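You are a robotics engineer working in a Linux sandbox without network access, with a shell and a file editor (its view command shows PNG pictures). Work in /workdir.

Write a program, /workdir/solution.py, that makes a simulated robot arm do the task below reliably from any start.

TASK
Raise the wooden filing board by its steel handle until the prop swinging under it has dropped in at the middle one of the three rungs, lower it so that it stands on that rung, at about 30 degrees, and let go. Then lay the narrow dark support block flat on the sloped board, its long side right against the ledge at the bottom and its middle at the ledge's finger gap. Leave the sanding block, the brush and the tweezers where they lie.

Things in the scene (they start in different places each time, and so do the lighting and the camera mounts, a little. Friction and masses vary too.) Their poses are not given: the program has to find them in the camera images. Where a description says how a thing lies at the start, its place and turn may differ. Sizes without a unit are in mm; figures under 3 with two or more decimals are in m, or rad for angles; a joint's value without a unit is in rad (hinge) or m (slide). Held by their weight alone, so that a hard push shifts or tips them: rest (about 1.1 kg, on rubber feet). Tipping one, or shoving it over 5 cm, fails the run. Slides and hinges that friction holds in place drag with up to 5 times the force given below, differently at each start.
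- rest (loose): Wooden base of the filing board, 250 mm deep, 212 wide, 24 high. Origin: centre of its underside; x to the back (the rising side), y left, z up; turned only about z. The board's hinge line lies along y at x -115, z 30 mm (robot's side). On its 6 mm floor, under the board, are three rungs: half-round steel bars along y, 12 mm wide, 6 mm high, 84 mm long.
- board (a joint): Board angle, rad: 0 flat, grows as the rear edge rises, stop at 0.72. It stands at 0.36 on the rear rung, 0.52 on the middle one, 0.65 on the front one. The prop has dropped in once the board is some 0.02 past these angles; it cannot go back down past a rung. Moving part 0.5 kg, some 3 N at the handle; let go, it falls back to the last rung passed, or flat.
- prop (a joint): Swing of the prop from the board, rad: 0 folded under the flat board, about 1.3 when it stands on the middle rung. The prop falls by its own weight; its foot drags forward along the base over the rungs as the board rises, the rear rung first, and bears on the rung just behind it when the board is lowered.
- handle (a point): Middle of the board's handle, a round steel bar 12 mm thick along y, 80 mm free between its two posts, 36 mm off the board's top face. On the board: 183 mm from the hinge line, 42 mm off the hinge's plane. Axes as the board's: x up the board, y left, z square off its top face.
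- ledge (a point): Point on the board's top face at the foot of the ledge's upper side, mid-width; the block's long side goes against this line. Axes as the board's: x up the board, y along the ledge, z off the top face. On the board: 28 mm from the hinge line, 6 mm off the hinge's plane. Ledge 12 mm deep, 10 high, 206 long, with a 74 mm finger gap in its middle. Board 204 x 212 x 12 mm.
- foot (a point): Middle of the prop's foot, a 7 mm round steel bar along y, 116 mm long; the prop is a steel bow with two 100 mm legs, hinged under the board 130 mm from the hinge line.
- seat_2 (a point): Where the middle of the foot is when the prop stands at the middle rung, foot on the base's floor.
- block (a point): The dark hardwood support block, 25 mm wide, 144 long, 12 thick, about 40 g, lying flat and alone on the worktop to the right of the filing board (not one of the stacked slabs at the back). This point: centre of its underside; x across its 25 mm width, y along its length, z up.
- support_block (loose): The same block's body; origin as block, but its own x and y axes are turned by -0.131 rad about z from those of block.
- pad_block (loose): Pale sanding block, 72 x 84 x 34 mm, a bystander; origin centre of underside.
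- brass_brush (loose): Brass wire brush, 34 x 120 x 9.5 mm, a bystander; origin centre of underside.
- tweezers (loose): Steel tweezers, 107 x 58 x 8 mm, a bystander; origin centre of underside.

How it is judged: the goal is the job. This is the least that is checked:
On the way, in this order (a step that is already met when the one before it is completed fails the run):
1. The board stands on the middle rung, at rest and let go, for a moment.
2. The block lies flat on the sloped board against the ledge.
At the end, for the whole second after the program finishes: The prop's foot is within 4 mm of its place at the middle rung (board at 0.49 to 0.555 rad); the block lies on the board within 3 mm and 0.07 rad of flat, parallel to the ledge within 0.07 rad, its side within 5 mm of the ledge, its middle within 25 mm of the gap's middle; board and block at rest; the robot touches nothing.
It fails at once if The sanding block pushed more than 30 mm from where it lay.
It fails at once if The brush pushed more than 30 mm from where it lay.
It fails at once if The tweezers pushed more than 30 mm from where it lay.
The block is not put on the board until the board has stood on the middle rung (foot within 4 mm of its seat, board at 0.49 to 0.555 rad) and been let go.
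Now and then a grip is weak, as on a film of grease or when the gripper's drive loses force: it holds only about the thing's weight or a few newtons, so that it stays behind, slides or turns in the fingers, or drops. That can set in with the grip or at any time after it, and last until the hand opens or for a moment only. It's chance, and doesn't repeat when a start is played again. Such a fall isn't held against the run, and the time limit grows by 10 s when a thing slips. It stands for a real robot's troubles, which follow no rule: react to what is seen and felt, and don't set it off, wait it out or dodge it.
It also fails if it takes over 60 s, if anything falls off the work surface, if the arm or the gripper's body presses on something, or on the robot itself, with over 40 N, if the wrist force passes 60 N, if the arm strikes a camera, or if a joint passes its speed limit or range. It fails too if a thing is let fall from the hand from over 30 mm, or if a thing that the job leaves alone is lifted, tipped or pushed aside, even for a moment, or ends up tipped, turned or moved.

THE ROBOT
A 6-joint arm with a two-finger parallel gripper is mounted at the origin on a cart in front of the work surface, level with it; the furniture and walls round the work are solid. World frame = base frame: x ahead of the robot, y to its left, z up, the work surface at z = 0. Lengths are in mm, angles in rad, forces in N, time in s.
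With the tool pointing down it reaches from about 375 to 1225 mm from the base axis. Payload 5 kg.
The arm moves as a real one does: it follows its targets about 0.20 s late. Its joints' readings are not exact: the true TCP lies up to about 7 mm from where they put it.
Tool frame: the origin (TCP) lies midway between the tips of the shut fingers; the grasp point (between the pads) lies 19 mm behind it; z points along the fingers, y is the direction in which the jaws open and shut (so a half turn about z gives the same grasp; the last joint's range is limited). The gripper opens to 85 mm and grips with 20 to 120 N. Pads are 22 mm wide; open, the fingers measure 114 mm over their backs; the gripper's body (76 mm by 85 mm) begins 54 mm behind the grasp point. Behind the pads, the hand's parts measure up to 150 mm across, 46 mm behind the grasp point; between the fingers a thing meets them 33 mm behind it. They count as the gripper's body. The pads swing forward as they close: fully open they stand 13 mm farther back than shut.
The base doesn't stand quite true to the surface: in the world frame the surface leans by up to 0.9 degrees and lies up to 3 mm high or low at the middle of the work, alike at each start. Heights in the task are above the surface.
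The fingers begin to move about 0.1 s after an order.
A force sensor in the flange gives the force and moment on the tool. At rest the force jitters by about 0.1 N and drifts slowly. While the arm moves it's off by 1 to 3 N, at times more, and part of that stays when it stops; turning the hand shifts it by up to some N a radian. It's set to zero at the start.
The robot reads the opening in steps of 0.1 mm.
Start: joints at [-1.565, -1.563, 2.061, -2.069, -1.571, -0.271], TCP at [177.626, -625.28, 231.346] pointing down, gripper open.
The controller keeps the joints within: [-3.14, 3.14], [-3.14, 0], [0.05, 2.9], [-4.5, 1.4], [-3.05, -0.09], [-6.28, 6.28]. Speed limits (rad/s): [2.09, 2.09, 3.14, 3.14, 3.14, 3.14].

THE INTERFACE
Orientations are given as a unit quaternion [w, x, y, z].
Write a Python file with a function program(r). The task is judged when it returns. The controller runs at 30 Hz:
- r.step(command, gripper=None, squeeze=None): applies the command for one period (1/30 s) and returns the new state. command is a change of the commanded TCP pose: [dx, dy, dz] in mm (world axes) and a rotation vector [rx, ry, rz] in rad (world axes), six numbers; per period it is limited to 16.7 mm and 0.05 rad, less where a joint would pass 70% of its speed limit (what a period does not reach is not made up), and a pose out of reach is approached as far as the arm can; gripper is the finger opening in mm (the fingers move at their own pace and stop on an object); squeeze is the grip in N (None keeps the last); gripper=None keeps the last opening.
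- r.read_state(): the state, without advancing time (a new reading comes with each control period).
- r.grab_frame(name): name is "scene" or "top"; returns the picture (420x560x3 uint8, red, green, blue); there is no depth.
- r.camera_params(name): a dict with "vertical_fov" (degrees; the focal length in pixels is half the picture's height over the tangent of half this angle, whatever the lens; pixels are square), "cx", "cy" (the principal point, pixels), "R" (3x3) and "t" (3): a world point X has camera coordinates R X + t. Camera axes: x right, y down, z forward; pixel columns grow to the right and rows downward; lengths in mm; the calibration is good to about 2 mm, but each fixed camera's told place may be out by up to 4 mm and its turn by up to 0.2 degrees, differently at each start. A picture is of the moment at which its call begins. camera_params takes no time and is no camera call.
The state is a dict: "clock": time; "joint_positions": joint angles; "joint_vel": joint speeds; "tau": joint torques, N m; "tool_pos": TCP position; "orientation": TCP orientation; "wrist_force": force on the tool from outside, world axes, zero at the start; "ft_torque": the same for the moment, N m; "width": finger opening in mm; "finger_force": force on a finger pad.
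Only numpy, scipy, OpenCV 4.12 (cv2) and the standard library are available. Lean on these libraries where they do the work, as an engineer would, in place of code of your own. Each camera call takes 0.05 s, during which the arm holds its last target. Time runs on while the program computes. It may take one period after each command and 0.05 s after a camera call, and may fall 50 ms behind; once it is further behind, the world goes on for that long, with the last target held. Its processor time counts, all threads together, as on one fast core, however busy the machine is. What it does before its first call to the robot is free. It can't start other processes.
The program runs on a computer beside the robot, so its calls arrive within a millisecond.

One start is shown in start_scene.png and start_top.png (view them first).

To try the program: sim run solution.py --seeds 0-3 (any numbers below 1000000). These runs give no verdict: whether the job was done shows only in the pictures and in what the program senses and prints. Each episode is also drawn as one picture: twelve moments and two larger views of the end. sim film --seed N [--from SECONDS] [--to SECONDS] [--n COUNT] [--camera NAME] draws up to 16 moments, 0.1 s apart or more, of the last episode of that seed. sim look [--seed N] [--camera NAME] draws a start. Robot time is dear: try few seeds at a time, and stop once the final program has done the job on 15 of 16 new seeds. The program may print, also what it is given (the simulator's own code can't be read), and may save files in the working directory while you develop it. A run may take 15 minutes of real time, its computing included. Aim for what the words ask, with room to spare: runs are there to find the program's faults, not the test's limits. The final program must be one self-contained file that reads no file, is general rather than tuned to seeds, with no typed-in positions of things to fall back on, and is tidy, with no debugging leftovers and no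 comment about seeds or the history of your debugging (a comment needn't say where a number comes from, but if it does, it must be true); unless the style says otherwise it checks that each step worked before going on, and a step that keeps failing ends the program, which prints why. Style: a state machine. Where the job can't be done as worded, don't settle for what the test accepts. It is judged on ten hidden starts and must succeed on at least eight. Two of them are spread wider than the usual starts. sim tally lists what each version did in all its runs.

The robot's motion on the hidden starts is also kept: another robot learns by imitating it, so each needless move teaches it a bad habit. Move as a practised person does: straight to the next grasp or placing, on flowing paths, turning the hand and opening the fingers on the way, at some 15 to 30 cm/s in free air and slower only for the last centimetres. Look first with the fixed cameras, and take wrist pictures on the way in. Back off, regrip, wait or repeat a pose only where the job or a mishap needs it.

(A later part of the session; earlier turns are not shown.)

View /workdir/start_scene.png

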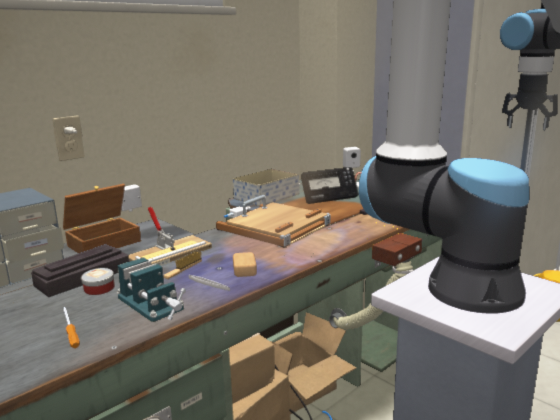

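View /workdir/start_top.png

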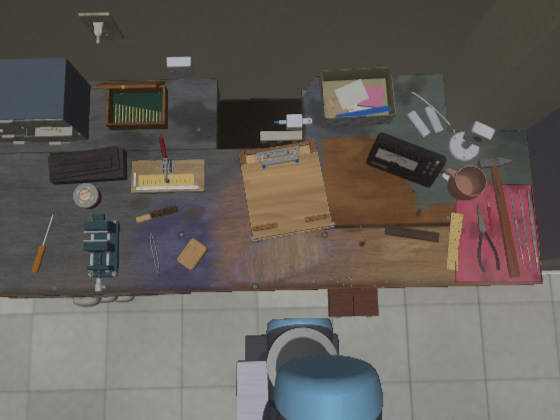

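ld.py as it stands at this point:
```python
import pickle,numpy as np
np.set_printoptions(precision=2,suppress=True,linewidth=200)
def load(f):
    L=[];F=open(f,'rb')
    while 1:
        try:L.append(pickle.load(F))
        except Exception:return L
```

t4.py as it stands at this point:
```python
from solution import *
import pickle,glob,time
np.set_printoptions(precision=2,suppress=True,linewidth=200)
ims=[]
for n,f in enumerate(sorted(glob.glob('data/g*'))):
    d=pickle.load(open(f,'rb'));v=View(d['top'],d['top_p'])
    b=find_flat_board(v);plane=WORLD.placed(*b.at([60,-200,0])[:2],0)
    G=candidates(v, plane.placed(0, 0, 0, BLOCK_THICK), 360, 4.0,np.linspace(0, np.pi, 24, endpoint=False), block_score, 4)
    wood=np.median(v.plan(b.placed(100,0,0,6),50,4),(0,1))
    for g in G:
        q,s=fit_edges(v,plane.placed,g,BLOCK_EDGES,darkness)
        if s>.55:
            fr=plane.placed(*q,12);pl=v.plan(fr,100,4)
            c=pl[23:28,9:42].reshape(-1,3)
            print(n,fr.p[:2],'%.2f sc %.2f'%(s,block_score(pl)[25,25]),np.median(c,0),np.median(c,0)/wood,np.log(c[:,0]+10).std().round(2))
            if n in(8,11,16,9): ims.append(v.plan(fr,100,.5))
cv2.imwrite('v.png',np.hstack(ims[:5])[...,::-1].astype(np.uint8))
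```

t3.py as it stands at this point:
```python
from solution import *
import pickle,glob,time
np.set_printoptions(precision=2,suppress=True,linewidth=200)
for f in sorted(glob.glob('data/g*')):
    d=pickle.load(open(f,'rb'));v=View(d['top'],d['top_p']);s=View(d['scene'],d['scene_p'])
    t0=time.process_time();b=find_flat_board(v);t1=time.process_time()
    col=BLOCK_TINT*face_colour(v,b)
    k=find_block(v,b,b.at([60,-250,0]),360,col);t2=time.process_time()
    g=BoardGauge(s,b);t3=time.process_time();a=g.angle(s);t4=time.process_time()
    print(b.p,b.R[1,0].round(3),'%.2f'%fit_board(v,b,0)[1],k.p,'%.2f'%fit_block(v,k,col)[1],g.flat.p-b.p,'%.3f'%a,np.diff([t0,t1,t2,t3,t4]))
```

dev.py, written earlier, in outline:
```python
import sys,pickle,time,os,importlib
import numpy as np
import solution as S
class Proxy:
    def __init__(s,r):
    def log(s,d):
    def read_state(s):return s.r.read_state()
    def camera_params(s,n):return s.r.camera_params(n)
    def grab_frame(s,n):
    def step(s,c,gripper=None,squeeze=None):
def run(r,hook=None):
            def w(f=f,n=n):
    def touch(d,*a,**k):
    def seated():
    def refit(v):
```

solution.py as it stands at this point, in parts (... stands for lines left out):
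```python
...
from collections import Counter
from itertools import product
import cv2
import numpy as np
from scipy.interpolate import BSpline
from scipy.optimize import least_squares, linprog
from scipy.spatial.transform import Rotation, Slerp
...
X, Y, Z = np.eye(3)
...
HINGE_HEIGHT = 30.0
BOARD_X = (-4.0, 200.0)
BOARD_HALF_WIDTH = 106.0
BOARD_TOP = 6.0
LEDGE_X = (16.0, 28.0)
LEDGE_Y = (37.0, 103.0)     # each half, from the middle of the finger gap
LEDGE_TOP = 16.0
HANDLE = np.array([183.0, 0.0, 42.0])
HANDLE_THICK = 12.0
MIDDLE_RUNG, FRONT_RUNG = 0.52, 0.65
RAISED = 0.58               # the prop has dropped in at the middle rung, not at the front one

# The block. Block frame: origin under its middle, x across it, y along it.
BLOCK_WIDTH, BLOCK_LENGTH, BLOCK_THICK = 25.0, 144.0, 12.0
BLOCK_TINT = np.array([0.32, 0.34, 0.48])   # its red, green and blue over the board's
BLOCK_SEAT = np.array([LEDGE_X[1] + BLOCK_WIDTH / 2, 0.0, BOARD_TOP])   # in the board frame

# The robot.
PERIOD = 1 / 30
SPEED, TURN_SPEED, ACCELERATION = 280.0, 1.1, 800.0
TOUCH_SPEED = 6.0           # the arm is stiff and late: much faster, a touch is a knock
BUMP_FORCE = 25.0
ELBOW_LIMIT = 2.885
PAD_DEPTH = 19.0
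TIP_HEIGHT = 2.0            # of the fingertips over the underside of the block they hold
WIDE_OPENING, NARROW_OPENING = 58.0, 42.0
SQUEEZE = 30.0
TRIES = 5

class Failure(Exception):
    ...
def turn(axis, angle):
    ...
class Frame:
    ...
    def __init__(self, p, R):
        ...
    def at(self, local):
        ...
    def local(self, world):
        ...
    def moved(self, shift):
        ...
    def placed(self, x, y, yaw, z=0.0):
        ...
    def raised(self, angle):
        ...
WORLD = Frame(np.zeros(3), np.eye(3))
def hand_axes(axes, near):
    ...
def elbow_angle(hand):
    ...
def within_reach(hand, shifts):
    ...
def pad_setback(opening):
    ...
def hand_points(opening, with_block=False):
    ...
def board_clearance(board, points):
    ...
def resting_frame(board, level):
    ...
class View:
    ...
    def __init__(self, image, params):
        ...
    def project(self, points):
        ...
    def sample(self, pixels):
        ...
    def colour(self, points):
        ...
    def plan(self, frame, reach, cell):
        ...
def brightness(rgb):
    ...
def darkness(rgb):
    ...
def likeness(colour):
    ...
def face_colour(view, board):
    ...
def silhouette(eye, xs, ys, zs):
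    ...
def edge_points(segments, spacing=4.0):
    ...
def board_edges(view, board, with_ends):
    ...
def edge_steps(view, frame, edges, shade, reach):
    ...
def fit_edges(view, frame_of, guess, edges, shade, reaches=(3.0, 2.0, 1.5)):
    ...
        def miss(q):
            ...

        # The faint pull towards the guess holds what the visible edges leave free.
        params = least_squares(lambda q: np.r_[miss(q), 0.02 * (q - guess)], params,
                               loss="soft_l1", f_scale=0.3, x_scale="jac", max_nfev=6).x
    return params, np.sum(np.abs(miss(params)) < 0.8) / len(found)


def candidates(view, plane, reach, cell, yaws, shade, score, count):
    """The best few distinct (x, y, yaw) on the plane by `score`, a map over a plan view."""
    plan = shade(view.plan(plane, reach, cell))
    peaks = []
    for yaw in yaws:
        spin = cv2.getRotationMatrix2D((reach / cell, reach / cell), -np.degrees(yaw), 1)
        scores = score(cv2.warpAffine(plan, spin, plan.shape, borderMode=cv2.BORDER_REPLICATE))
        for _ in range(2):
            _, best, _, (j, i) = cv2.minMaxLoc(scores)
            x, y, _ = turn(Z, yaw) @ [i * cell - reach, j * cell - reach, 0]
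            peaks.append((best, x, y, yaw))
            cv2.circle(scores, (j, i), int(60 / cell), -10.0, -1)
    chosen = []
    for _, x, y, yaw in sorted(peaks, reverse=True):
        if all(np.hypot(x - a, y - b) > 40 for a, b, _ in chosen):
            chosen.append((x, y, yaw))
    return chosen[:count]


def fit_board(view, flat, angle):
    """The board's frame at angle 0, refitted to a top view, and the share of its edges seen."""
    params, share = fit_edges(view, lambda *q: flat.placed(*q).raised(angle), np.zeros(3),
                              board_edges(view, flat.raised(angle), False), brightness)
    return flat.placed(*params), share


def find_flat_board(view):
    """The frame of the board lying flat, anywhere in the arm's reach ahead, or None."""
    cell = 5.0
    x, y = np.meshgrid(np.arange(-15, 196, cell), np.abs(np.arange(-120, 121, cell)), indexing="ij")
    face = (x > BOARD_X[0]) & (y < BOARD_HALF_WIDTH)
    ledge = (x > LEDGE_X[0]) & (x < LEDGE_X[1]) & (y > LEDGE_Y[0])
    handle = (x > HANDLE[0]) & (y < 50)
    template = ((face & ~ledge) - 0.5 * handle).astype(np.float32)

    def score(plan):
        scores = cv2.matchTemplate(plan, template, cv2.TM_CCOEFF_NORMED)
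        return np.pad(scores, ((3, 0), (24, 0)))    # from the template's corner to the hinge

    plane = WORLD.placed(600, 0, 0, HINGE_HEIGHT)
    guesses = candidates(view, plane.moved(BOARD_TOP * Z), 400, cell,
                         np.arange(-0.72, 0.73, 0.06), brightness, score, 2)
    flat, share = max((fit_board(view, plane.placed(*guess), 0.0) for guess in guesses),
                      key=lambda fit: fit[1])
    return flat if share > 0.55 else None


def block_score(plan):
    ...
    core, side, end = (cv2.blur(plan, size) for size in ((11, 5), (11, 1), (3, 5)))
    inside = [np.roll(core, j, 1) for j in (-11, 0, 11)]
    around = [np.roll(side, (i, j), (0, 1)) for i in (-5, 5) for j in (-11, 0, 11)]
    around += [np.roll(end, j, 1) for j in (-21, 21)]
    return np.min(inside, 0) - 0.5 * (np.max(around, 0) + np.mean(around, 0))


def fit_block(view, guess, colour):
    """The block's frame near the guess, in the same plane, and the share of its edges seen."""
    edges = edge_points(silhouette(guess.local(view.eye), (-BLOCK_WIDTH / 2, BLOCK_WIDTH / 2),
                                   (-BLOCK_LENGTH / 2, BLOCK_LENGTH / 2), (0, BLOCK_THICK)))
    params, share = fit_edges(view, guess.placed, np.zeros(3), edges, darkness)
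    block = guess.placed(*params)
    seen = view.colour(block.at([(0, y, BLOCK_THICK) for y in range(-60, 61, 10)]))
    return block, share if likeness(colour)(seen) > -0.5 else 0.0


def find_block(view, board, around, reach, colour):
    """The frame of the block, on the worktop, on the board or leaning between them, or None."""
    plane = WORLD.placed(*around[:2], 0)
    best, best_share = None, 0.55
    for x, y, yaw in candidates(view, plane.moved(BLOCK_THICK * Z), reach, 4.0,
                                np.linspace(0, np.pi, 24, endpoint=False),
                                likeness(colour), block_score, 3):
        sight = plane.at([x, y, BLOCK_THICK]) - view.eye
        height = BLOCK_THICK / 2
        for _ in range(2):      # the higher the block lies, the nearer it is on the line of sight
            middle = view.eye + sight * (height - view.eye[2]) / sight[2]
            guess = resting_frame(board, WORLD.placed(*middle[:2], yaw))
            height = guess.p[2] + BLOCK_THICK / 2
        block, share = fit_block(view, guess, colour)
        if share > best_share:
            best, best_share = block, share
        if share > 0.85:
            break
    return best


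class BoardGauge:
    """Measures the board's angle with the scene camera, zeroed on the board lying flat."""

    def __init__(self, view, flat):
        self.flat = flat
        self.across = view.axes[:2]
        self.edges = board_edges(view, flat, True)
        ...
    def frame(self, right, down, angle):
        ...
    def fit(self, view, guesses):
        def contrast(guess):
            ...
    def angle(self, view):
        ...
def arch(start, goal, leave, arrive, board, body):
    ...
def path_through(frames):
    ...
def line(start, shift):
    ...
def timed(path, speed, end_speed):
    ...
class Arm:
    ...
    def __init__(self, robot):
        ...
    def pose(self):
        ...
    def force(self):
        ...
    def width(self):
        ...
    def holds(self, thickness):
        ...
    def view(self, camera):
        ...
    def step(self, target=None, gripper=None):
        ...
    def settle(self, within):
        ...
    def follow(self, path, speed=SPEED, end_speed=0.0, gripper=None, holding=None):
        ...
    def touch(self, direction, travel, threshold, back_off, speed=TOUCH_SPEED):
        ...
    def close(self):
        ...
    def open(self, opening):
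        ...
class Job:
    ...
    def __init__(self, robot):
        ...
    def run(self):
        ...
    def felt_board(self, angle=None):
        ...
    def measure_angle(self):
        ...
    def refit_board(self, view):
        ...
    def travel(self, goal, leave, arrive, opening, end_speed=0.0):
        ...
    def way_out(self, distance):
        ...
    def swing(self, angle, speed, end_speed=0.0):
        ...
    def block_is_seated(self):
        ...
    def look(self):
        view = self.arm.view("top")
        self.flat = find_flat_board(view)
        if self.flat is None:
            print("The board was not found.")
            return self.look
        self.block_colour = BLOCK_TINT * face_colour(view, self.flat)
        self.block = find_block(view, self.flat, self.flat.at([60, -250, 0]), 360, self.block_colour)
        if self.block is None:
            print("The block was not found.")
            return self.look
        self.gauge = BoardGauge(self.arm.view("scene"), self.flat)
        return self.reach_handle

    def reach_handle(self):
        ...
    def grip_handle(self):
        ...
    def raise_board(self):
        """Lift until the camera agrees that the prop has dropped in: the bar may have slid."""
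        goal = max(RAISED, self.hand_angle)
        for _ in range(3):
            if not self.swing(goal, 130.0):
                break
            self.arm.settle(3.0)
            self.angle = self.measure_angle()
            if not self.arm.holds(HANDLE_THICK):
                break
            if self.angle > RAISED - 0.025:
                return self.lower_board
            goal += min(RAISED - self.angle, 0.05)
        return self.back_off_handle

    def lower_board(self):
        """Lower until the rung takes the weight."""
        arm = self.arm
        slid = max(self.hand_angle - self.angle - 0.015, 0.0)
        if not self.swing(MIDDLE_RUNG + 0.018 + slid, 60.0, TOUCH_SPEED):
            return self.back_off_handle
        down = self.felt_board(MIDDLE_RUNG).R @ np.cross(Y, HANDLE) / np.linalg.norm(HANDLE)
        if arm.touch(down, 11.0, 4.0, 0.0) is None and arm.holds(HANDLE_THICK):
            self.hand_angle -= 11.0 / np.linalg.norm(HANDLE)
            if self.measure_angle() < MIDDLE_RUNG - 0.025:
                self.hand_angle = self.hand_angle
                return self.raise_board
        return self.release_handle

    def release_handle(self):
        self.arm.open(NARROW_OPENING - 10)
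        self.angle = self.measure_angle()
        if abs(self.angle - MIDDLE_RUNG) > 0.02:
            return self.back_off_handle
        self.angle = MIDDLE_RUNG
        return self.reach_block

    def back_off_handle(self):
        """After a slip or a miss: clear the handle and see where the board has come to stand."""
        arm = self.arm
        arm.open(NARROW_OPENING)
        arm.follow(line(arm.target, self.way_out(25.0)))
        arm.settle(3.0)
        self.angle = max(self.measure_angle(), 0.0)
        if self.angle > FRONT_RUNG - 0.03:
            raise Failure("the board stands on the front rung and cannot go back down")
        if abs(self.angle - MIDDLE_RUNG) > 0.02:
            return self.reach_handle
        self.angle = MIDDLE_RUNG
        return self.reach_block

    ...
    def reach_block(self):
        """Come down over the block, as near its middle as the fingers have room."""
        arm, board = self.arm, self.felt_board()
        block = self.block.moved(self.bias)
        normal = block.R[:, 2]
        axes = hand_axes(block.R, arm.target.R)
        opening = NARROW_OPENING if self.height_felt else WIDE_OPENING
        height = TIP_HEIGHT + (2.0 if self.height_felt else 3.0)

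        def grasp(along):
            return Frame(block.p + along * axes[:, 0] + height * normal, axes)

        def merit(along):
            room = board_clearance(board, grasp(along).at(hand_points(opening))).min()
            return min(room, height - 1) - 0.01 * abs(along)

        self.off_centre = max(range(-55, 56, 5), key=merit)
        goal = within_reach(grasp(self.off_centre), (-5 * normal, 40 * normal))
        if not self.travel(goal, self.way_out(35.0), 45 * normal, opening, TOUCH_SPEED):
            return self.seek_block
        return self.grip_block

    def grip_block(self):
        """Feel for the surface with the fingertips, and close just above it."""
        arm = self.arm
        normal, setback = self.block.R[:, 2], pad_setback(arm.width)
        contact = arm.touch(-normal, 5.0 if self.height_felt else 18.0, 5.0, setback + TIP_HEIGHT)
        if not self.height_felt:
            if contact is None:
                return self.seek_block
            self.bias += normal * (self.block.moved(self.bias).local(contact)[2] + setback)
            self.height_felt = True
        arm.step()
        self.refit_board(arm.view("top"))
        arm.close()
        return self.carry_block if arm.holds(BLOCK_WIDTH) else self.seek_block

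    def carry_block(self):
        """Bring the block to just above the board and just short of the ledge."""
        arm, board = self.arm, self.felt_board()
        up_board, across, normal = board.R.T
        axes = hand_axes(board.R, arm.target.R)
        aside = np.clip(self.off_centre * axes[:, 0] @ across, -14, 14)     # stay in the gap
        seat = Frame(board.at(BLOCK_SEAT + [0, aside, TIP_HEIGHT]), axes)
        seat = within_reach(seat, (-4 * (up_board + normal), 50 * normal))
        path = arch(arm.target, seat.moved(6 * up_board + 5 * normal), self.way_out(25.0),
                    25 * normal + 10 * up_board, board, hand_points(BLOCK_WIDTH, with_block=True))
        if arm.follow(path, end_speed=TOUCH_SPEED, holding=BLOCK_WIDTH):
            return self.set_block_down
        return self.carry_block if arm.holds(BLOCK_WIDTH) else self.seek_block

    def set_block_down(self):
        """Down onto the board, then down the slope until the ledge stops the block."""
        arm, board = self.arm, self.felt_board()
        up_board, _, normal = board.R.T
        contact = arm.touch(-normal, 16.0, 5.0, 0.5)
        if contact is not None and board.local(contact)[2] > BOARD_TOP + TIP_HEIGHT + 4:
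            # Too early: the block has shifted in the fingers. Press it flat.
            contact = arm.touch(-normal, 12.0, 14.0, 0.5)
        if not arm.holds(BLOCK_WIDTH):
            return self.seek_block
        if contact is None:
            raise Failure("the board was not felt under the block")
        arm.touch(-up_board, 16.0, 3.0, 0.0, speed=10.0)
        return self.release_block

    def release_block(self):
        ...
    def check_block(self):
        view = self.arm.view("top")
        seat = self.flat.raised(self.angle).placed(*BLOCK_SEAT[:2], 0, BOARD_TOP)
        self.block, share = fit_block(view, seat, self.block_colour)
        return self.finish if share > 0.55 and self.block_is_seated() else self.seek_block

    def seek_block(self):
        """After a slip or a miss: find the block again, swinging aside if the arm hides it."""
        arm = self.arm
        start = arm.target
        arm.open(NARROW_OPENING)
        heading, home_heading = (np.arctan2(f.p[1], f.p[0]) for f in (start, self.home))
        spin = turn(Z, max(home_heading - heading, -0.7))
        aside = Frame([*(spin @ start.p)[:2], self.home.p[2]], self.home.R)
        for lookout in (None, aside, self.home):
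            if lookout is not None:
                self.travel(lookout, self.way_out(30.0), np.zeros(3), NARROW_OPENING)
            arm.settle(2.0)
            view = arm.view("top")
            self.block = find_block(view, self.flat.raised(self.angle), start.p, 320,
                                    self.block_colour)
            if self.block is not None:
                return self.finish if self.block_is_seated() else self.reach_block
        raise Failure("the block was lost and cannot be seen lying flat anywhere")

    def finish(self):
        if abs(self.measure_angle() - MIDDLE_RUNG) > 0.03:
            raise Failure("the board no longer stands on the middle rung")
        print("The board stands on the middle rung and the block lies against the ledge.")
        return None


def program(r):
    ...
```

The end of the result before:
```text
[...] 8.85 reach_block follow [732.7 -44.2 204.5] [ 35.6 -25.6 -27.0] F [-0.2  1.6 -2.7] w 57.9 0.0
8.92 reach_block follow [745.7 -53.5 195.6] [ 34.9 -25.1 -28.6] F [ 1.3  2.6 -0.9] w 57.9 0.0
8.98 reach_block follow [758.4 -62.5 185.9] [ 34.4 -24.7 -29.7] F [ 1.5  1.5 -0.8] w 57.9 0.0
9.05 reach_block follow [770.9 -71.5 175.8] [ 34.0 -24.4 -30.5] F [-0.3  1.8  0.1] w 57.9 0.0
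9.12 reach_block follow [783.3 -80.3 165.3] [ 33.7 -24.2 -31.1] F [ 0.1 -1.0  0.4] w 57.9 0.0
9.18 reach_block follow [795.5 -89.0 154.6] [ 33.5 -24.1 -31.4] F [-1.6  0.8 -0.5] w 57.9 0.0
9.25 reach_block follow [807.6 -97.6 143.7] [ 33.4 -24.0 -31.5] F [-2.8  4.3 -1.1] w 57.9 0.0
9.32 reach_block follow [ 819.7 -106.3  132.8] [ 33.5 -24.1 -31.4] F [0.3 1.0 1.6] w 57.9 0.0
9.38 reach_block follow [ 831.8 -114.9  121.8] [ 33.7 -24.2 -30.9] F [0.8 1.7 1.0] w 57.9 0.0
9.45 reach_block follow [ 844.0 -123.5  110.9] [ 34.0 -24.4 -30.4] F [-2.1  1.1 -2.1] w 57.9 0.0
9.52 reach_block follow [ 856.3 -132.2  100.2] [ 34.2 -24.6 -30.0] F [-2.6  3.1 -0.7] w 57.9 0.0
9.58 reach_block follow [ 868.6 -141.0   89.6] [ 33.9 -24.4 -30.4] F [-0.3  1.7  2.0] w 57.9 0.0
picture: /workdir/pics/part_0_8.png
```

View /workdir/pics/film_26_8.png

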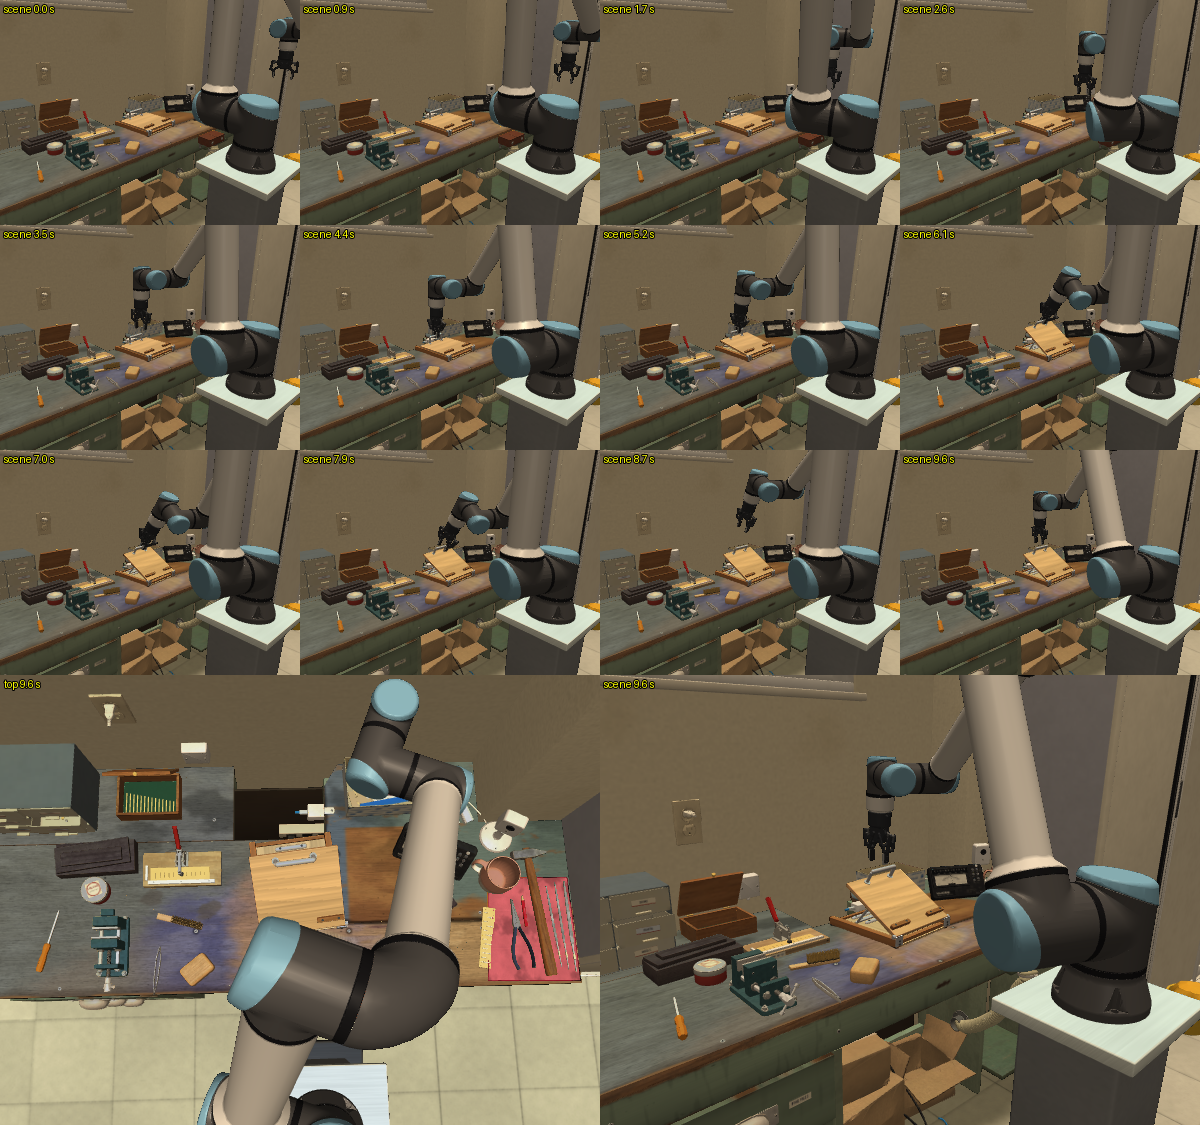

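```bash
cd /workdir; cat > t4.py <<'E'
from solution import *
from ld import *
import glob
def starts():
    for f in sorted(glob.glob('data/g*')):
        d=pickle.load(open(f,'rb'));yield f[-8:],View(d['top'],d['top_p'])
    for f in sorted(glob.glob('logs/*')):
        d=pickle.load(open(f,'rb'));yield f,View(d['im'],d['p'])
if __name__=='__main__':
  for n,v in starts():
    b=find_flat_board(v);plane=WORLD.placed(*b.at([60,-250,0])[:2],0);col=BLOCK_TINT*face_colour(v,b)
    G=candidates(v, plane.placed(0, 0, 0, BLOCK_THICK), 360, 4.0,np.linspace(0, np.pi, 24, endpoint=False),likeness(col), block_score, 4)
    o=[]
    for g in G:
        f=plane.placed(*g);k,s=fit_block(v,f,col)
        o.append('(%4.0f %4.0f) sc %.2f sh %.2f d(%.0f %.0f) lk %.2f'%(*f.p[:2],block_score(likeness(col)(v.plan(f.moved(12*Z),100,4)))[25,25],s,*f.local(k.p)[:2],likeness(col)(v.colour(k.at([(0, y, BLOCK_THICK) for y in range(-60, 61, 10)])))))
    print(n[-8:],' | '.join(o))
E
python3 t4.py
```

```text
_889.pkl ( 445 -111) sc 0.86 sh 1.00 d(2 -3) lk -0.03 | ( 345   29) sc 0.37 sh 0.53 d(1 -4) lk -0.43 | ( 346   76) sc 0.36 sh 0.51 d(-1 -0) lk -0.41 | ( 343  142) sc 0.16 sh 0.57 d(-2 -0) lk -0.48
_892.pkl ( 486 -263) sc 0.49 sh 0.97 d(-0 6) lk -0.10 | ( 341  137) sc 0.24 sh 0.53 d(0 0) lk -0.41 | ( 340   73) sc 0.35 sh 0.55 d(0 0) lk -0.41 | ( 341   16) sc 0.35 sh 0.50 d(0 0) lk -0.41
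_970.pkl ( 450 -206) sc 0.94 sh 1.00 d(2 2) lk -0.02 | ( 346   92) sc 0.38 sh 0.54 d(-1 0) lk -0.46 | ( 345   22) sc 0.39 sh 0.42 d(3 0) lk -0.41 | ( 741 -486) sc -0.22 sh 0.00 d(-3 3) lk -0.69
_967.pkl ( 404 -214) sc 0.77 sh 1.00 d(-2 -3) lk -0.09 | ( 343   36) sc 0.28 sh 0.29 d(1 -3) lk -0.36 | ( 133   -6) sc -0.43 sh 0.00 d(3 1) lk -0.26 | ( 904 -327) sc -0.11 sh 0.21 d(0 -5) lk -0.35
_969.pkl ( 448 -171) sc 0.64 sh 0.97 d(0 -4) lk -0.05 | ( 341  140) sc 0.21 sh 0.00 d(1 0) lk -0.57 | ( 341   87) sc 0.39 sh 0.00 d(-1 0) lk -0.51 | ( 341   15) sc 0.39 sh 0.00 d(1 0) lk -0.55
_972.pkl ( 411 -300) sc 0.74 sh 1.00 d(-2 6) lk -0.01 | ( 771 -465) sc 0.14 sh 0.32 d(-4 2) lk -0.27 | ( 189  -51) sc 0.24 sh 0.21 d(-3 -3) lk -0.11 | ( 343  106) sc 0.36 sh 0.58 d(1 0) lk -0.43
1000.pkl ( 404 -273) sc 0.82 sh 1.00 d(-2 -1) lk -0.12 | ( 343   87) sc 0.30 sh 0.55 d(-1 0) lk -0.50 | ( 342   32) sc 0.35 sh 0.00 d(1 -8) lk -0.52 | ( 717 -543) sc 0.14 sh 0.49 d(-2 1) lk -0.45
1003.pkl ( 501 -320) sc 0.56 sh 0.97 d(-1 -5) lk -0.06 | ( 721 -555) sc 0.11 sh 0.00 d(6 -6) lk -0.52 | ( 204   78) sc 0.16 sh 0.29 d(4 -3) lk -0.37 | ( 343   34) sc 0.38 sh 0.42 d(3 4) lk -0.46
1009.pkl ( 931 -219) sc 0.36 sh 0.82 d(5 7) lk -0.25 | ( 928 -163) sc 0.35 sh 0.79 d(6 -3) lk -0.26 | ( 460 -160) sc 0.62 sh 0.99 d(-2 -3) lk -0.10 | ( 345  121) sc 0.35 sh 0.00 d(1 0) lk -0.53
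1006.pkl ( 922 -181) sc 0.32 sh 0.75 d(7 0) lk -0.27 | ( 341  140) sc 0.16 sh 0.61 d(1 0) lk -0.43 | ( 927 -226) sc 0.25 sh 0.64 d(3 -0) lk -0.27 | ( 504 -292) sc 0.47 sh 0.89 d(-2 -6) lk -0.07
1032.pkl ( 527 -240) sc 0.56 sh 0.93 d(1 -2) lk -0.06 | ( 343  115) sc 0.29 sh 0.00 d(1 0) lk -0.60 | ( 343   18) sc 0.32 sh 0.00 d(-0 -0) lk -0.59 | ( 273 -144) sc 0.28 sh 0.46 d(-1 4) lk -0.45
1043.pkl ( 469 -202) sc 0.66 sh 0.96 d(-1 4) lk -0.17 | ( 614 -507) sc -0.06 sh 0.22 d(-1 1) lk -0.38 | ( 341   38) sc 0.41 sh 0.00 d(1 -8) lk -0.61 | ( 736 -482) sc -0.13 sh 0.00 d(-5 2) lk -0.64
1046.pkl ( 467 -219) sc 0.82 sh 0.96 d(-1 4) lk -0.09 | ( 349   79) sc 0.37 sh 0.00 d(0 -0) lk -0.57 | ( 735   25) sc 0.36 sh 0.24 d(1 -0) lk -0.26 | ( 350   10) sc 0.38 sh 0.00 d(1 0) lk -0.56
1035.pkl ( 431 -224) sc 0.45 sh 0.99 d(-0 -0) lk -0.15 | ( 447 -499) sc -0.11 sh 0.18 d(0 -0) lk -0.37 | ( 337   20) sc 0.35 sh 0.43 d(4 0) lk -0.27 | ( 336  105) sc 0.36 sh 0.57 d(0 0) lk -0.31
1064.pkl ( 513 -149) sc 0.57 sh 0.95 d(-1 -4) lk -0.14 | ( 169  -96) sc 0.18 sh 0.36 d(1 2) lk -0.35 | ( 145  101) sc -0.78 sh 0.00 d(-2 10) lk -1.85 | ( 183  -43) sc 0.15 sh 0.17 d(-3 -2) lk -0.34
1070.pkl ( 426 -252) sc 1.04 sh 1.00 d(1 5) lk -0.12 | ( 166 -113) sc 0.20 sh 0.00 d(-1 -1) lk -0.59 | ( 183  -50) sc 0.19 sh 0.00 d(-4 3) lk -0.62 | ( 339   63) sc 0.34 sh 0.00 d(0 -0) lk -0.62
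1073.pkl ( 502 -315) sc 0.49 sh 0.84 d(0 -2) lk -0.09 | ( 340  121) sc 0.26 sh 0.00 d(1 0) lk -0.56 | ( 722   33) sc 0.35 sh 0.00 d(-2 5) lk -0.59 | ( 707 -538) sc 0.06 sh 0.24 d(-2 5) lk -0.48
1067.pkl ( 486 -186) sc 0.53 sh 0.91 d(-1 -1) lk -0.20 | ( 614 -501) sc -0.34 sh 0.22 d(-4 -5) lk -0.42 | ( 467 -501) sc -0.34 sh 0.00 d(-6 -0) lk -1.19 | ( 766   72) sc 0.20 sh 0.00 d(9 -0) lk -0.58
1096.pkl ( 401 -292) sc 1.02 sh 1.00 d(-1 1) lk -0.15 | ( 343   92) sc 0.37 sh 0.00 d(-1 0) lk -0.59 | ( 342   16) sc 0.36 sh 0.00 d(1 0) lk -0.56 | ( 342  141) sc 0.21 sh 0.00 d(-0 -0) lk -0.64
1099.pkl ( 415 -141) sc 0.89 sh 1.00 d(-2 -6) lk -0.08 | ( 720  -26) sc 0.32 sh 0.24 d(-1 7) lk -0.44 | ( 344   32) sc 0.33 sh 0.00 d(2 -5) lk -0.58 | ( 622 -493) sc -0.22 sh 0.32 d(-4 1) lk -0.41
5331.pkl ( 404 -273) sc 0.82 sh 1.00 d(-2 -1) lk -0.12 | ( 343   87) sc 0.30 sh 0.55 d(-1 0) lk -0.50 | ( 342   32) sc 0.35 sh 0.00 d(1 -8) lk -0.52 | ( 717 -543) sc 0.14 sh 0.49 d(-2 1) lk -0.45
5239.pkl ( 486 -263) sc 0.49 sh 0.97 d(-0 6) lk -0.10 | ( 341  137) sc 0.24 sh 0.53 d(0 0) lk -0.41 | ( 340   73) sc 0.35 sh 0.55 d(0 0) lk -0.41 | ( 341   16) sc 0.35 sh 0.50 d(0 0) lk -0.41
5475.pkl ( 922 -181) sc 0.32 sh 0.75 d(7 0) lk -0.27 | ( 341  140) sc 0.16 sh 0.61 d(1 0) lk -0.43 | ( 927 -226) sc 0.25 sh 0.64 d(3 -0) lk -0.27 | ( 504 -292) sc 0.47 sh 0.89 d(-2 -6) lk -0.07
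5553.pkl ( 445 -111) sc 0.86 sh 1.00 d(2 -3) lk -0.03 | ( 345   29) sc 0.37 sh 0.53 d(1 -4) lk -0.43 | ( 346   76) sc 0.36 sh 0.51 d(-1 -0) lk -0.41 | ( 343  142) sc 0.16 sh 0.57 d(-2 -0) lk -0.48
```

```bash
cd /workdir; python3 - <<'E'
s=open('solution.py').read()
def R(a,b):
    global s
    assert s.count(a)==1,a
    s=s.replace(a,b)
a=s.index('def candidates(');b=s.index('def fit_board')
s=s[:a]+'''def candidates(view, plane, radius, size, cell, yaws, shade, score, count):
    """The best few distinct (x, y, yaw) within `radius` of the plane's origin by `score`,
    a map over a plan view that looks at most `size` around each cell."""
    reach = cell * np.ceil((radius + size) / cell)
    plan = shade(view.plan(plane, reach, cell))
    middle = int(reach / cell)
    peaks = []
    for yaw in yaws:
        spin = cv2.getRotationMatrix2D((middle, middle), -np.degrees(yaw), 1)
        scores = score(cv2.warpAffine(plan, spin, plan.shape, borderMode=cv2.BORDER_REPLICATE))
        mask = cv2.circle(np.zeros(scores.shape, np.uint8), (middle, middle),
                          int(radius / cell), 1, -1)
        for _ in range(3):
            _, best, _, (j, i) = cv2.minMaxLoc(scores, mask)
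            x, y, _ = turn(Z, yaw) @ [i * cell - reach, j * cell - reach, 0]
            peaks.append((best, x, y, yaw))
            cv2.circle(mask, (j, i), int(80 / cell), 0, -1)
    chosen = []
    for _, x, y, yaw in sorted(peaks, reverse=True):
        if len(chosen) < count and all(np.hypot(x - a, y - b) > 80 for a, b, _ in chosen):
            chosen.append((x, y, yaw))
    return chosen


'''+s[b:]
R("plane = WORLD.placed(600, 0, 0, HINGE_HEIGHT)","plane = WORLD.placed(520, 0, 0, HINGE_HEIGHT)")
R("Z), 400, cell,","Z), 300, 200, cell,")
R("anywhere in the arm's reach ahead","anywhere ahead of the robot")
a=s.index('def fit_block(');b=s.index('class BoardGauge')
s=s[:a]+'''def fit_block(view, guess, colour):
    """The block's frame near the guess, in the same plane, and how good the match is:
    the share of its edges seen, less any mismatch in colour."""
    edges = edge_points(silhouette(guess.local(view.eye), (-BLOCK_WIDTH / 2, BLOCK_WIDTH / 2),
                                   (-BLOCK_LENGTH / 2, BLOCK_LENGTH / 2), (0, BLOCK_THICK)))
    params, share = fit_edges(view, guess.placed, np.zeros(3), edges, darkness, (5.0, 2.5, 1.5))
    block = guess.placed(*params)
    seen = view.colour(block.at([(0, y, BLOCK_THICK) for y in range(-60, 61, 10)]))
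    return block, share + min(likeness(colour)(seen) + 0.2, 0)


def find_block(view, board, around, radius, colour):
    """The frame of the block, on the worktop, on the board or leaning between them, or None."""
    plane = WORLD.placed(*around[:2], 0)
    best, best_match = None, BLOCK_MATCH
    for x, y, yaw in candidates(view, plane.moved(BLOCK_THICK * Z), radius, 90, 4.0,
                                np.linspace(0, np.pi, 24, endpoint=False),
                                likeness(colour), block_score, 4):
        sight = plane.at([x, y, BLOCK_THICK]) - view.eye
        height = BLOCK_THICK
        for _ in range(2):      # the higher the block lies, the nearer it is on the line of sight
            middle = view.eye + sight * (height - view.eye[2]) / sight[2]
            guess = resting_frame(board, WORLD.placed(*middle[:2], yaw))
            height = guess.p[2] + BLOCK_THICK
        block, match = fit_block(view, guess, colour)
        if match > best_match:
            best, best_match = block, match
        if match > 0.88:
            break
    return best


'''+s[b:]
R("BLOCK_SEAT = np","BLOCK_MATCH = 0.62          # the least match in a picture that counts as the block\nBLOCK_SEAT = np")
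R("self.flat.at([60, -250, 0]), 360,","self.flat.at([40, -300, 0]), 280,")
R("start.p, 320,","start.p, 240,")
R("self.block, share = fit_block","self.block, match = fit_block")
R("self.finish if share > 0.55 and self.block_is_seated() else self.seek_block","self.finish if match > BLOCK_MATCH and self.block_is_seated() else self.seek_block")
R("RAISED = 0.58 ","RAISED = 0.59 ")
R("""            self.arm.settle(3.0)
            self.angle = self.measure_angle()
            if not self.arm.holds(HANDLE_THICK):
                break
            if self.angle > RAISED - 0.025:
                return self.lower_board
            goal += min(RAISED - self.angle, 0.05)""","""            self.arm.settle(2.5)
            self.angle = self.measure_angle()
            if not self.arm.holds(HANDLE_THICK):
                break
            if self.angle > DROPPED_IN:
                return self.lower_board
            goal += min(RAISED - 0.015 - self.angle, 0.05)""")
R("RAISED = 0.59               # the prop has dropped in at the middle rung, not at the front one","DROPPED_IN = 0.555          # past this angle the prop is surely in at the middle rung\nRAISED = 0.59               # what the lift aims for, well short of the front rung")
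a=s.index('        slid = max(');b=s.index('    def release_handle')
s=s[:a]+'''        slid = max(self.hand_angle - self.angle - 0.025, 0.0)
        if not self.swing(MIDDLE_RUNG + 0.012 + slid, 60.0, TOUCH_SPEED):
            return self.back_off_handle
        radius, travel = np.linalg.norm(HANDLE), 10.0
        down = self.felt_board(MIDDLE_RUNG).R @ np.cross(Y, HANDLE) / radius
        if arm.touch(down, travel, 4.0, 0.0) is None and arm.holds(HANDLE_THICK):
            self.hand_angle -= travel / radius
            if self.measure_angle() < MIDDLE_RUNG - 0.025:
                return self.raise_board
        return self.release_handle

'''+s[b:]
R("goal = max(RAISED, self.hand_angle)","goal = RAISED")
R("abs(self.angle - MIDDLE_RUNG) > 0.02:\n            return self.back_off_handle","abs(self.angle - MIDDLE_RUNG) > RUNG_TOLERANCE:\n            return self.back_off_handle")
R("abs(self.angle - MIDDLE_RUNG) > 0.02:\n            return self.reach_handle","abs(self.angle - MIDDLE_RUNG) > RUNG_TOLERANCE:\n            return self.reach_handle")
R("MIDDLE_RUNG) > 0.03:","MIDDLE_RUNG) > RUNG_TOLERANCE:")
R("DROPPED_IN = 0.555","RUNG_TOLERANCE = 0.028      # on the measured angle of the board standing on a rung\nDROPPED_IN = 0.555")
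open('solution.py','w').write(s)
E
cat > t3.py <<'E'
from t4 import *
import solution as S,time
fb=S.fit_block;M=[]
def f(*a):
    k,m=fb(*a);M.append('(%.0f %.0f %.2f)'%(*k.p[:2],m));return k,min(m,.87) if ALL else m
S.fit_block=f
for n,v in starts():
    ALL=0;t0=time.process_time();b=find_flat_board(v);t1=time.process_time()
    col=BLOCK_TINT*face_colour(v,b)
    k=find_block(v,b,b.at([40,-300,0]),280,col);t2=time.process_time()
    M.clear();ALL=1;find_block(v,b,b.at([40,-300,0]),280,col)
    print(b.p[:2],'%.2f'%fit_board(v,b,0)[1],k.p,k.local(fb(v,k,col)[0].p)[:2],*M,np.diff([t0,t1,t2]))
E
python3 t3.py
```

```text
[430.9   99.21] 0.96 [ 447.83 -113.48    0.  ] [ 0.   -0.01] (448 -113 1.00) (345 33 0.28) (274 -141 0.27) (343 -287 0.09) [0.07 0.08]
[434.5   63.76] 0.99 [ 479.31 -264.21    0.  ] [0. 0.] (479 -264 0.97) (269 -137 0.23) (340 -293 0.07) (650 -12 0.33) [0.06 0.06]
[447.19 117.53] 0.94 [ 450.59 -203.09    0.  ] [0. 0.] (451 -203 1.00) (345 5 0.16) (344 -278 0.15) (274 -141 0.17) [0.07 0.07]
[455.12 -26.07] 0.99 [ 402.12 -216.77    0.  ] [0.01 0.01] (402 -217 1.00) (342 -287 0.23) (445 -489 -0.39) (403 -584 0.45) [0.07 0.07]
[433.3   63.69] 0.89 [ 451.11 -169.46    0.  ] [-0. -0.] (451 -169 0.97) (340 26 0.17) (269 -137 0.24) (338 -292 -0.01) [0.07 0.06]
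[458.04  21.88] 0.98 [ 405.04 -297.62    0.  ] [0.   0.02] (405 -298 1.00) (271 -141 0.24) (342 -39 -0.02) (440 -484 -0.59) [0.07 0.06]
[418.69  37.58] 0.94 [ 403.05 -274.77    0.  ] [-0. -0.] (403 -275 1.00) (271 -144 0.25) (343 -353 -0.06) (342 -19 -0.03) [0.07 0.07]
[433.56  95.65] 0.92 [ 506.17 -319.67    0.  ] [-0. -0.] (506 -320 0.97) (341 31 0.15) (271 -142 0.27) (538 -29 -0.14) [0.07 0.06]
[480.59  27.08] 0.97 [ 462.85 -161.73    0.  ] [-0. -0.] (463 -162 0.99) (344 -292 0.11) (500 -347 0.02) (426 -496 -0.46) [0.07 0.07]
[477.48  32.88] 0.97 [ 505.75 -297.08    0.  ] [-0.05 -0.01] (506 -297 0.91) (340 -273 0.23) (426 -488 -0.48) (796 -211 0.28) [0.07 0.07]
[444.28  67.51] 0.97 [ 526.58 -238.57    0.  ] [-0.    0.02] (527 -239 0.93) (342 20 0.12) (272 -140 0.21) (342 -283 -0.03) [0.07 0.07]
[436.58 116.29] 0.95 [ 466.68 -205.14    0.  ] [-0.02  0.1 ] (467 -205 0.96) (342 34 0.15) (271 -138 0.14) (563 -31 0.05) [0.07 0.07]
[463.15  83.4 ] 0.97 [ 466.86 -215.51    0.  ] [-0.   -0.02] (467 -216 0.96) (278 -141 0.24) (350 34 0.15) (349 -279 -0.03) [0.07 0.07]
[433.41 120.98] 0.96 [ 430.88 -224.81    0.  ] [-0. -0.] (431 -225 0.99) (336 40 0.35) (659 -306 -0.12) (335 -278 0.30) [0.07 0.06]
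[426.27  71.63] 0.92 [ 517.05 -148.38    0.  ] [ 0.   -0.01] (517 -148 0.95) (559 -22 0.03) (648 -12 0.61) (496 -343 0.00) [0.07 0.08]
[459.22  71.51] 0.94 [ 424.32 -256.66    0.  ] [ 0.   -0.01] (424 -257 1.00) (337 10 -0.06) (268 -146 0.14) (337 -276 0.05) [0.08 0.07]
[423.13  41.98] 0.96 [ 502.12 -317.1     0.  ] [0.   0.02] (502 -317 0.84) (268 -140 0.27) (339 -302 -0.02) (425 -482 -0.57) [0.07 0.11]
[432.62 121.25] 0.94 [ 487.12 -187.46    0.  ] [ 0. -0.] (487 -187 0.91) (342 18 0.03) (272 -140 0.11) (564 -27 0.00) [0.07 0.06]
[450.53  98.91] 0.91 [ 399.54 -290.53    0.  ] [0.   0.01] (400 -291 1.00) (341 36 0.17) (272 -137 0.12) (497 -344 -0.03) [0.07 0.06]
[427.11 114.02] 0.87 [ 420.75 -136.84    0.  ] [-0.  0.] (421 -137 1.00) (343 19 0.09) (274 -136 0.22) (343 -284 0.08) [0.08 0.06]
[418.69  37.58] 0.94 [ 403.05 -274.77    0.  ] [-0. -0.] (403 -275 1.00) (271 -144 0.25) (343 -353 -0.06) (342 -19 -0.03) [0.07 0.07]
[434.5   63.76] 0.99 [ 479.31 -264.21    0.  ] [0. 0.] (479 -264 0.97) (269 -137 0.23) (340 -293 0.07) (650 -12 0.33) [0.07 0.07]
[477.48  32.88] 0.97 [ 505.75 -297.08    0.  ] [-0.05 -0.01] (506 -297 0.91) (340 -273 0.23) (426 -488 -0.48) (796 -211 0.28) [0.07 0.08]
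[430.9   99.21] 0.96 [ 447.83 -113.48    0.  ] [ 0.   -0.01] (448 -113 1.00) (345 33 0.28) (274 -141 0.27) (343 -287 0.09) [0.07 0.08]
```

```bash
cd /workdir; sed -i 's/BLOCK_MATCH = 0.62/BLOCK_MATCH = 0.66/' solution.py; sim run dev.py --seeds 8,9,3,16,19 | grep -v -E "^ +[0-9.]+ (look|reach_handle|grip_handle|finish|check|release)|drawn|The board stands"
```

```text
seed 8: ran (19.49 s, 0.17 s of it while the program computed)
  peaks (forces smoothed over 0.04 s; joint_speed as a share of its limit): {'wrist_N': 20.18, 'joint_speed': 0.41}
  printed:
    log 525_5475
    4.71 raise_board
         measure_angle 0.5713037088529228
    6.29 lower_board
         touch after 3.0 at [621.015  49.607 140.054] bias [-3.06  -0.354  0.   ]
         measure_angle 0.5130196419289362
    7.61 reach_block
    9.57 grip_block
         touch after 12.4 at [ 502.708 -297.487   -7.413] bias [-3.06  -0.354  0.   ]
         refit [2.512 0.115 0.   ] 0.001 hinge [477.483  32.878  30.   ]
    12.43 carry_block
    14.16 set_block_down
         touch after 6.1 at [513.547  37.142  56.262] bias [-3.06  -0.354 -2.831]
         touch after 6.9 at [507.38   36.385  53.334] bias [-3.06  -0.354 -2.831]
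         seat err [-0.784  0.853 -0.   ] skew 0.006
         measure_angle 0.5126551716340662
    DONE 17.4 bias [-3.06  -0.354 -2.831]
seed 9: ran (20.27 s, 0.15 s of it while the program computed)
  peaks (forces smoothed over 0.04 s; joint_speed as a share of its limit): {'wrist_N': 26.33, 'joint_speed': 0.41}
  printed:
    log 584_5455
    4.75 raise_board
         measure_angle 0.5762753670543509
    6.33 lower_board
         touch after 2.6 at [619.279  42.483 140.194] bias [-7.588 -0.834  0.   ]
         measure_angle 0.5165839827834698
    7.58 reach_block
    9.85 grip_block
         touch after 12.6 at [ 455.304 -162.6     -7.625] bias [-7.588 -0.834  0.   ]
         refit [2.149 0.045 0.   ] 0.000 hinge [480.591  27.085  30.   ]
    12.73 carry_block
    14.90 set_block_down
         touch after 6.0 at [511.848  30.511  56.118] bias [-7.588 -0.834 -3.043]
         touch after 7.1 at [505.387  29.793  53.067] bias [-7.588 -0.834 -3.043]
         seat err [-0.341 -1.934 -0.   ] skew 0.001
         measure_angle 0.5148174231758341
    DONE 18.2 bias [-7.588 -0.834 -3.043]
seed 3: ran (18.52 s, 0.21 s of it while the program computed)
  peaks (forces smoothed over 0.04 s; joint_speed as a share of its limit): {'wrist_N': 23.91, 'joint_speed': 0.47}
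  printed:
    log 578_5370
    4.58 raise_board
         measure_angle 0.5789781407601744
    6.16 lower_board
         touch after 2.6 at [597.655 -21.015 140.245] bias [-4.595 -0.158  0.   ]
         measure_angle 0.5214557705705588
    7.41 reach_block
    9.07 grip_block
         touch after 11.5 at [ 397.54  -216.96    -6.451] bias [-4.595 -0.158  0.   ]
         refit [ 1.396 -0.193  0.   ] 0.000 hinge [455.116 -26.069  30.   ]
    11.76 carry_block
    13.09 set_block_down
         touch after 6.8 at [489.196 -25.099  56.571] bias [-4.595 -0.158 -1.869]
         touch after 6.6 at [483.192 -25.328  53.751] bias [-4.595 -0.158 -1.869]
         seat err [-0.589  1.85  -0.   ] skew 0.007
         measure_angle 0.5183166783222165
    DONE 16.5 bias [-4.595 -0.158 -1.869]
seed 16: ran (19.52 s, 0.17 s of it while the program computed)
  peaks (forces smoothed over 0.04 s; joint_speed as a share of its limit): {'wrist_N': 24.81, 'joint_speed': 0.41}
  printed:
    log 533_5329
    4.70 raise_board
         measure_angle 0.5714048500703693
    6.28 lower_board
         touch after 2.9 at [606.486  62.712 140.045] bias [0. 0. 0.]
         measure_angle 0.5116334040706273
    7.60 reach_block
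    9.57 grip_block
         touch after 11.6 at [ 424.351 -256.711   -6.619] bias [0. 0. 0.]
         refit [3.061 0.115 0.   ] 0.000 hinge [459.218  71.51   30.   ]
    12.28 carry_block
    14.02 set_block_down
         touch after 6.3 at [499.185  69.217  56.879] bias [ 0.     0.    -2.037]
         touch after 8.3 at [491.78   69.655  53.237] bias [ 0.     0.    -2.037]
         seat err [-0.31   2.749 -0.   ] skew 0.005
         measure_angle 0.5080592122752134
    DONE 17.4 bias [ 0.     0.    -2.037]
seed 19: ran (18.85 s)
  peaks (forces smoothed over 0.04 s; joint_speed as a share of its limit): {'wrist_N': 21.68, 'joint_speed': 0.42}
  printed:
    log 583_5479
    4.60 raise_board
         measure_angle 0.5659007294809243
    6.18 lower_board
         touch after 2.7 at [567.658  88.899 140.151] bias [-4.526  0.809  0.   ]
         measure_angle 0.5080565834394177
    7.47 reach_block
    9.17 grip_block
         touch after 11.9 at [ 416.231 -136.043   -6.872] bias [-4.526  0.809  0.   ]
         refit [2.387 0.022 0.   ] 0.000 hinge [427.115 114.021  30.   ]
    11.92 carry_block
    13.45 set_block_down
         touch after 6.1 at [461.251 107.939  56.832] bias [-4.526  0.809 -2.29 ]
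         touch after 7.6 at [454.525 109.168  53.525] bias [-4.526  0.809 -2.29 ]
         seat err [-0.495  2.032 -0.   ] skew -0.005
         measure_angle 0.5076056193405581
    DONE 16.8 bias [-4.526  0.809 -2.29 ]
5 run
```

```bash
cd /workdir; python3 - <<'E'
s=open('solution.py').read()
def R(a,b):
    global s
    assert s.count(a)==1,a
    s=s.replace(a,b)
s=s.replace('back_off_handle','reassess_board')
R('''        """After a slip or a miss: clear the handle and see where the board has come to stand."""
        arm = self.arm
        arm.open(NARROW_OPENING)
        arm.follow(line(arm.target, self.way_out(25.0)))
        arm.settle(3.0)
        self.angle = max(self.measure_angle(), 0.0)
''','''        """After a slip or a miss: let go and see where the board has come to stand."""
        arm = self.arm
        arm.open(WIDE_OPENING)
        arm.settle(1.0)
        self.angle = max(self.measure_angle(), 0.0)
        self.refit_board(arm.view("top"))
''')
R("""            if not self.arm.holds(HANDLE_THICK):
                break
            if self.angle > D""","""            if not self.arm.holds(HANDLE_THICK) or self.angle < goal - 0.15:
                break
            if self.angle > D""")
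R("height = TIP_HEIGHT + (2.0 if self.height_felt else 3.0)","height = TIP_HEIGHT + 1.0 if self.height_felt else HEIGHT_DOUBT - pad_setback(opening)")
R("return min(room, height - 1) - 0.01","return min(room, 2.0) - 0.01")
R("5.0 if self.height_felt else 18.0, 5.0, setback + TIP_HEIGHT)","travel, 5.0, setback + TIP_HEIGHT)")
R("        contact = arm.touch(-normal, travel","        travel = 3.0 if self.height_felt else 2.5 * HEIGHT_DOUBT\n        contact = arm.touch(-normal, travel")
R("BUMP_FORCE = 25.0\n","HEIGHT_DOUBT = 7.0          # how far the fingertips may be from where the joints put them\nBUMP_FORCE = 25.0\n")
R("seat.moved(6 * up_board + 5 * normal)","seat.moved(5 * up_board + 4 * normal)")
R("BOARD_TOP + TIP_HEIGHT + 4:","BOARD_TOP + TIP_HEIGHT + 2.5:")
open('solution.py','w').write(s)
E
cat > inj.py <<'E'
import sys;sys.path.insert(0,'/workdir')
import dev,json,numpy as np
def program(r):
    # each fault: [state, steps into it, opening, steps it lasts]
    F=json.load(open('/workdir/faults.json'));st={'n':0,'tag':None,'left':0,'last':None}
    def hook(p,c,g,sq):
        if g is not None: st['last']=g
        if p.tag!=st['tag']: st['tag']=p.tag;st['n']=0
        st['n']+=1
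        if F and F[0][0]==p.tag and st['n']==F[0][1]:
            f=F.pop(0);st['left']=f[3]+1;st['o']=f[2];print('   INJECT',f,r.read_state()['tool_pos'])
        if st['left']>0:
            st['left']-=1;g=st['o'] if st['left'] else st['last']
        return c,g,sq
    dev.run(r,hook)
E
echo '[["raise_board",12,14,8],["raise_board",27,14,8],["carry_block",8,27,5]]' > faults.json; sim run inj.py --seeds 4
```

```text
seed 4: ran (36.58 s, 0.12 s of it while the program computed)
  peaks (forces smoothed over 0.04 s; joint_speed as a share of its limit): {'wrist_N': 21.47, 'joint_speed': 0.52}
  printed:
    0.00 look
    log 586_5599
    0.17 reach_handle
    3.61 grip_handle
    4.47 raise_board
       INJECT ['raise_board', 12, 14, 8] [611.85   33.437  63.048]
    5.28 reassess_board
         measure_angle -3.181774059067823e-05
         refit [ 0.538 -0.158  0.   ] -0.001 hinge [433.3   63.69  30.  ]
    5.84 reach_handle
    6.88 grip_handle
    7.74 raise_board
       INJECT ['raise_board', 27, 14, 8] [598.767  35.83  105.442]
    9.04 reassess_board
         measure_angle 0.34948847950078993
         refit [1.478 0.545 0.   ] 0.005 hinge [433.804  63.445  30.   ]
    9.61 reach_handle
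    10.44 grip_handle
    11.31 raise_board
         measure_angle 0.5740587519583567
    12.19 lower_board
         touch after 3.9 at [579.733  38.851 139.047] bias [-2.179  0.376 -0.806]
    13.43 release_handle
         measure_angle 0.5131486242091172
    13.68 reach_block
    15.44 grip_block
         touch after 8.9 at [ 448.948 -169.105   -7.261] bias [-2.179  0.376 -0.806]
         refit [0.862 0.185 0.   ] 0.000 hinge [435.351  63.737  30.   ]
    17.69 carry_block
       INJECT ['carry_block', 8, 27, 5] [ 448.8   -168.78     2.562]
    18.26 seek_block
         seat err [ -10.444 -222.407  -57.778] skew -0.661
    20.74 reach_block
    22.81 grip_block
         touch after None at None bias [-2.179  0.376 -2.679]
         refit [0.053 0.084 0.   ] 0.001 hinge [436.233  63.773  30.   ]
    23.69 carry_block
    24.09 seek_block
         seat err [ -12.303 -219.968  -56.714] skew -0.664
    26.59 reach_block
    28.66 grip_block
         touch after None at None bias [-2.179  0.376 -2.679]
         refit [-0.024 -0.04   0.   ] -0.001 hinge [436.299  63.846  30.   ]
    29.54 carry_block
    31.24 set_block_down
         touch after 7.5 at [470.755  57.832  53.86 ] bias [-2.179  0.376 -2.679]
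         touch after 4.5 at [466.689  58.55   52.127] bias [-2.179  0.376 -2.679]
    33.48 release_block
    34.41 check_block
         seat err [-0.992  3.243  0.   ] skew 0.001
    34.46 finish
         measure_angle 0.508276820757303
    The board stands on the middle rung and the block lies against the ledge.
    DONE 34.5 bias [-2.179  0.376 -2.679]
seed 4 drawn, picture: /workdir/pics/film_32_4.png
1 run
```

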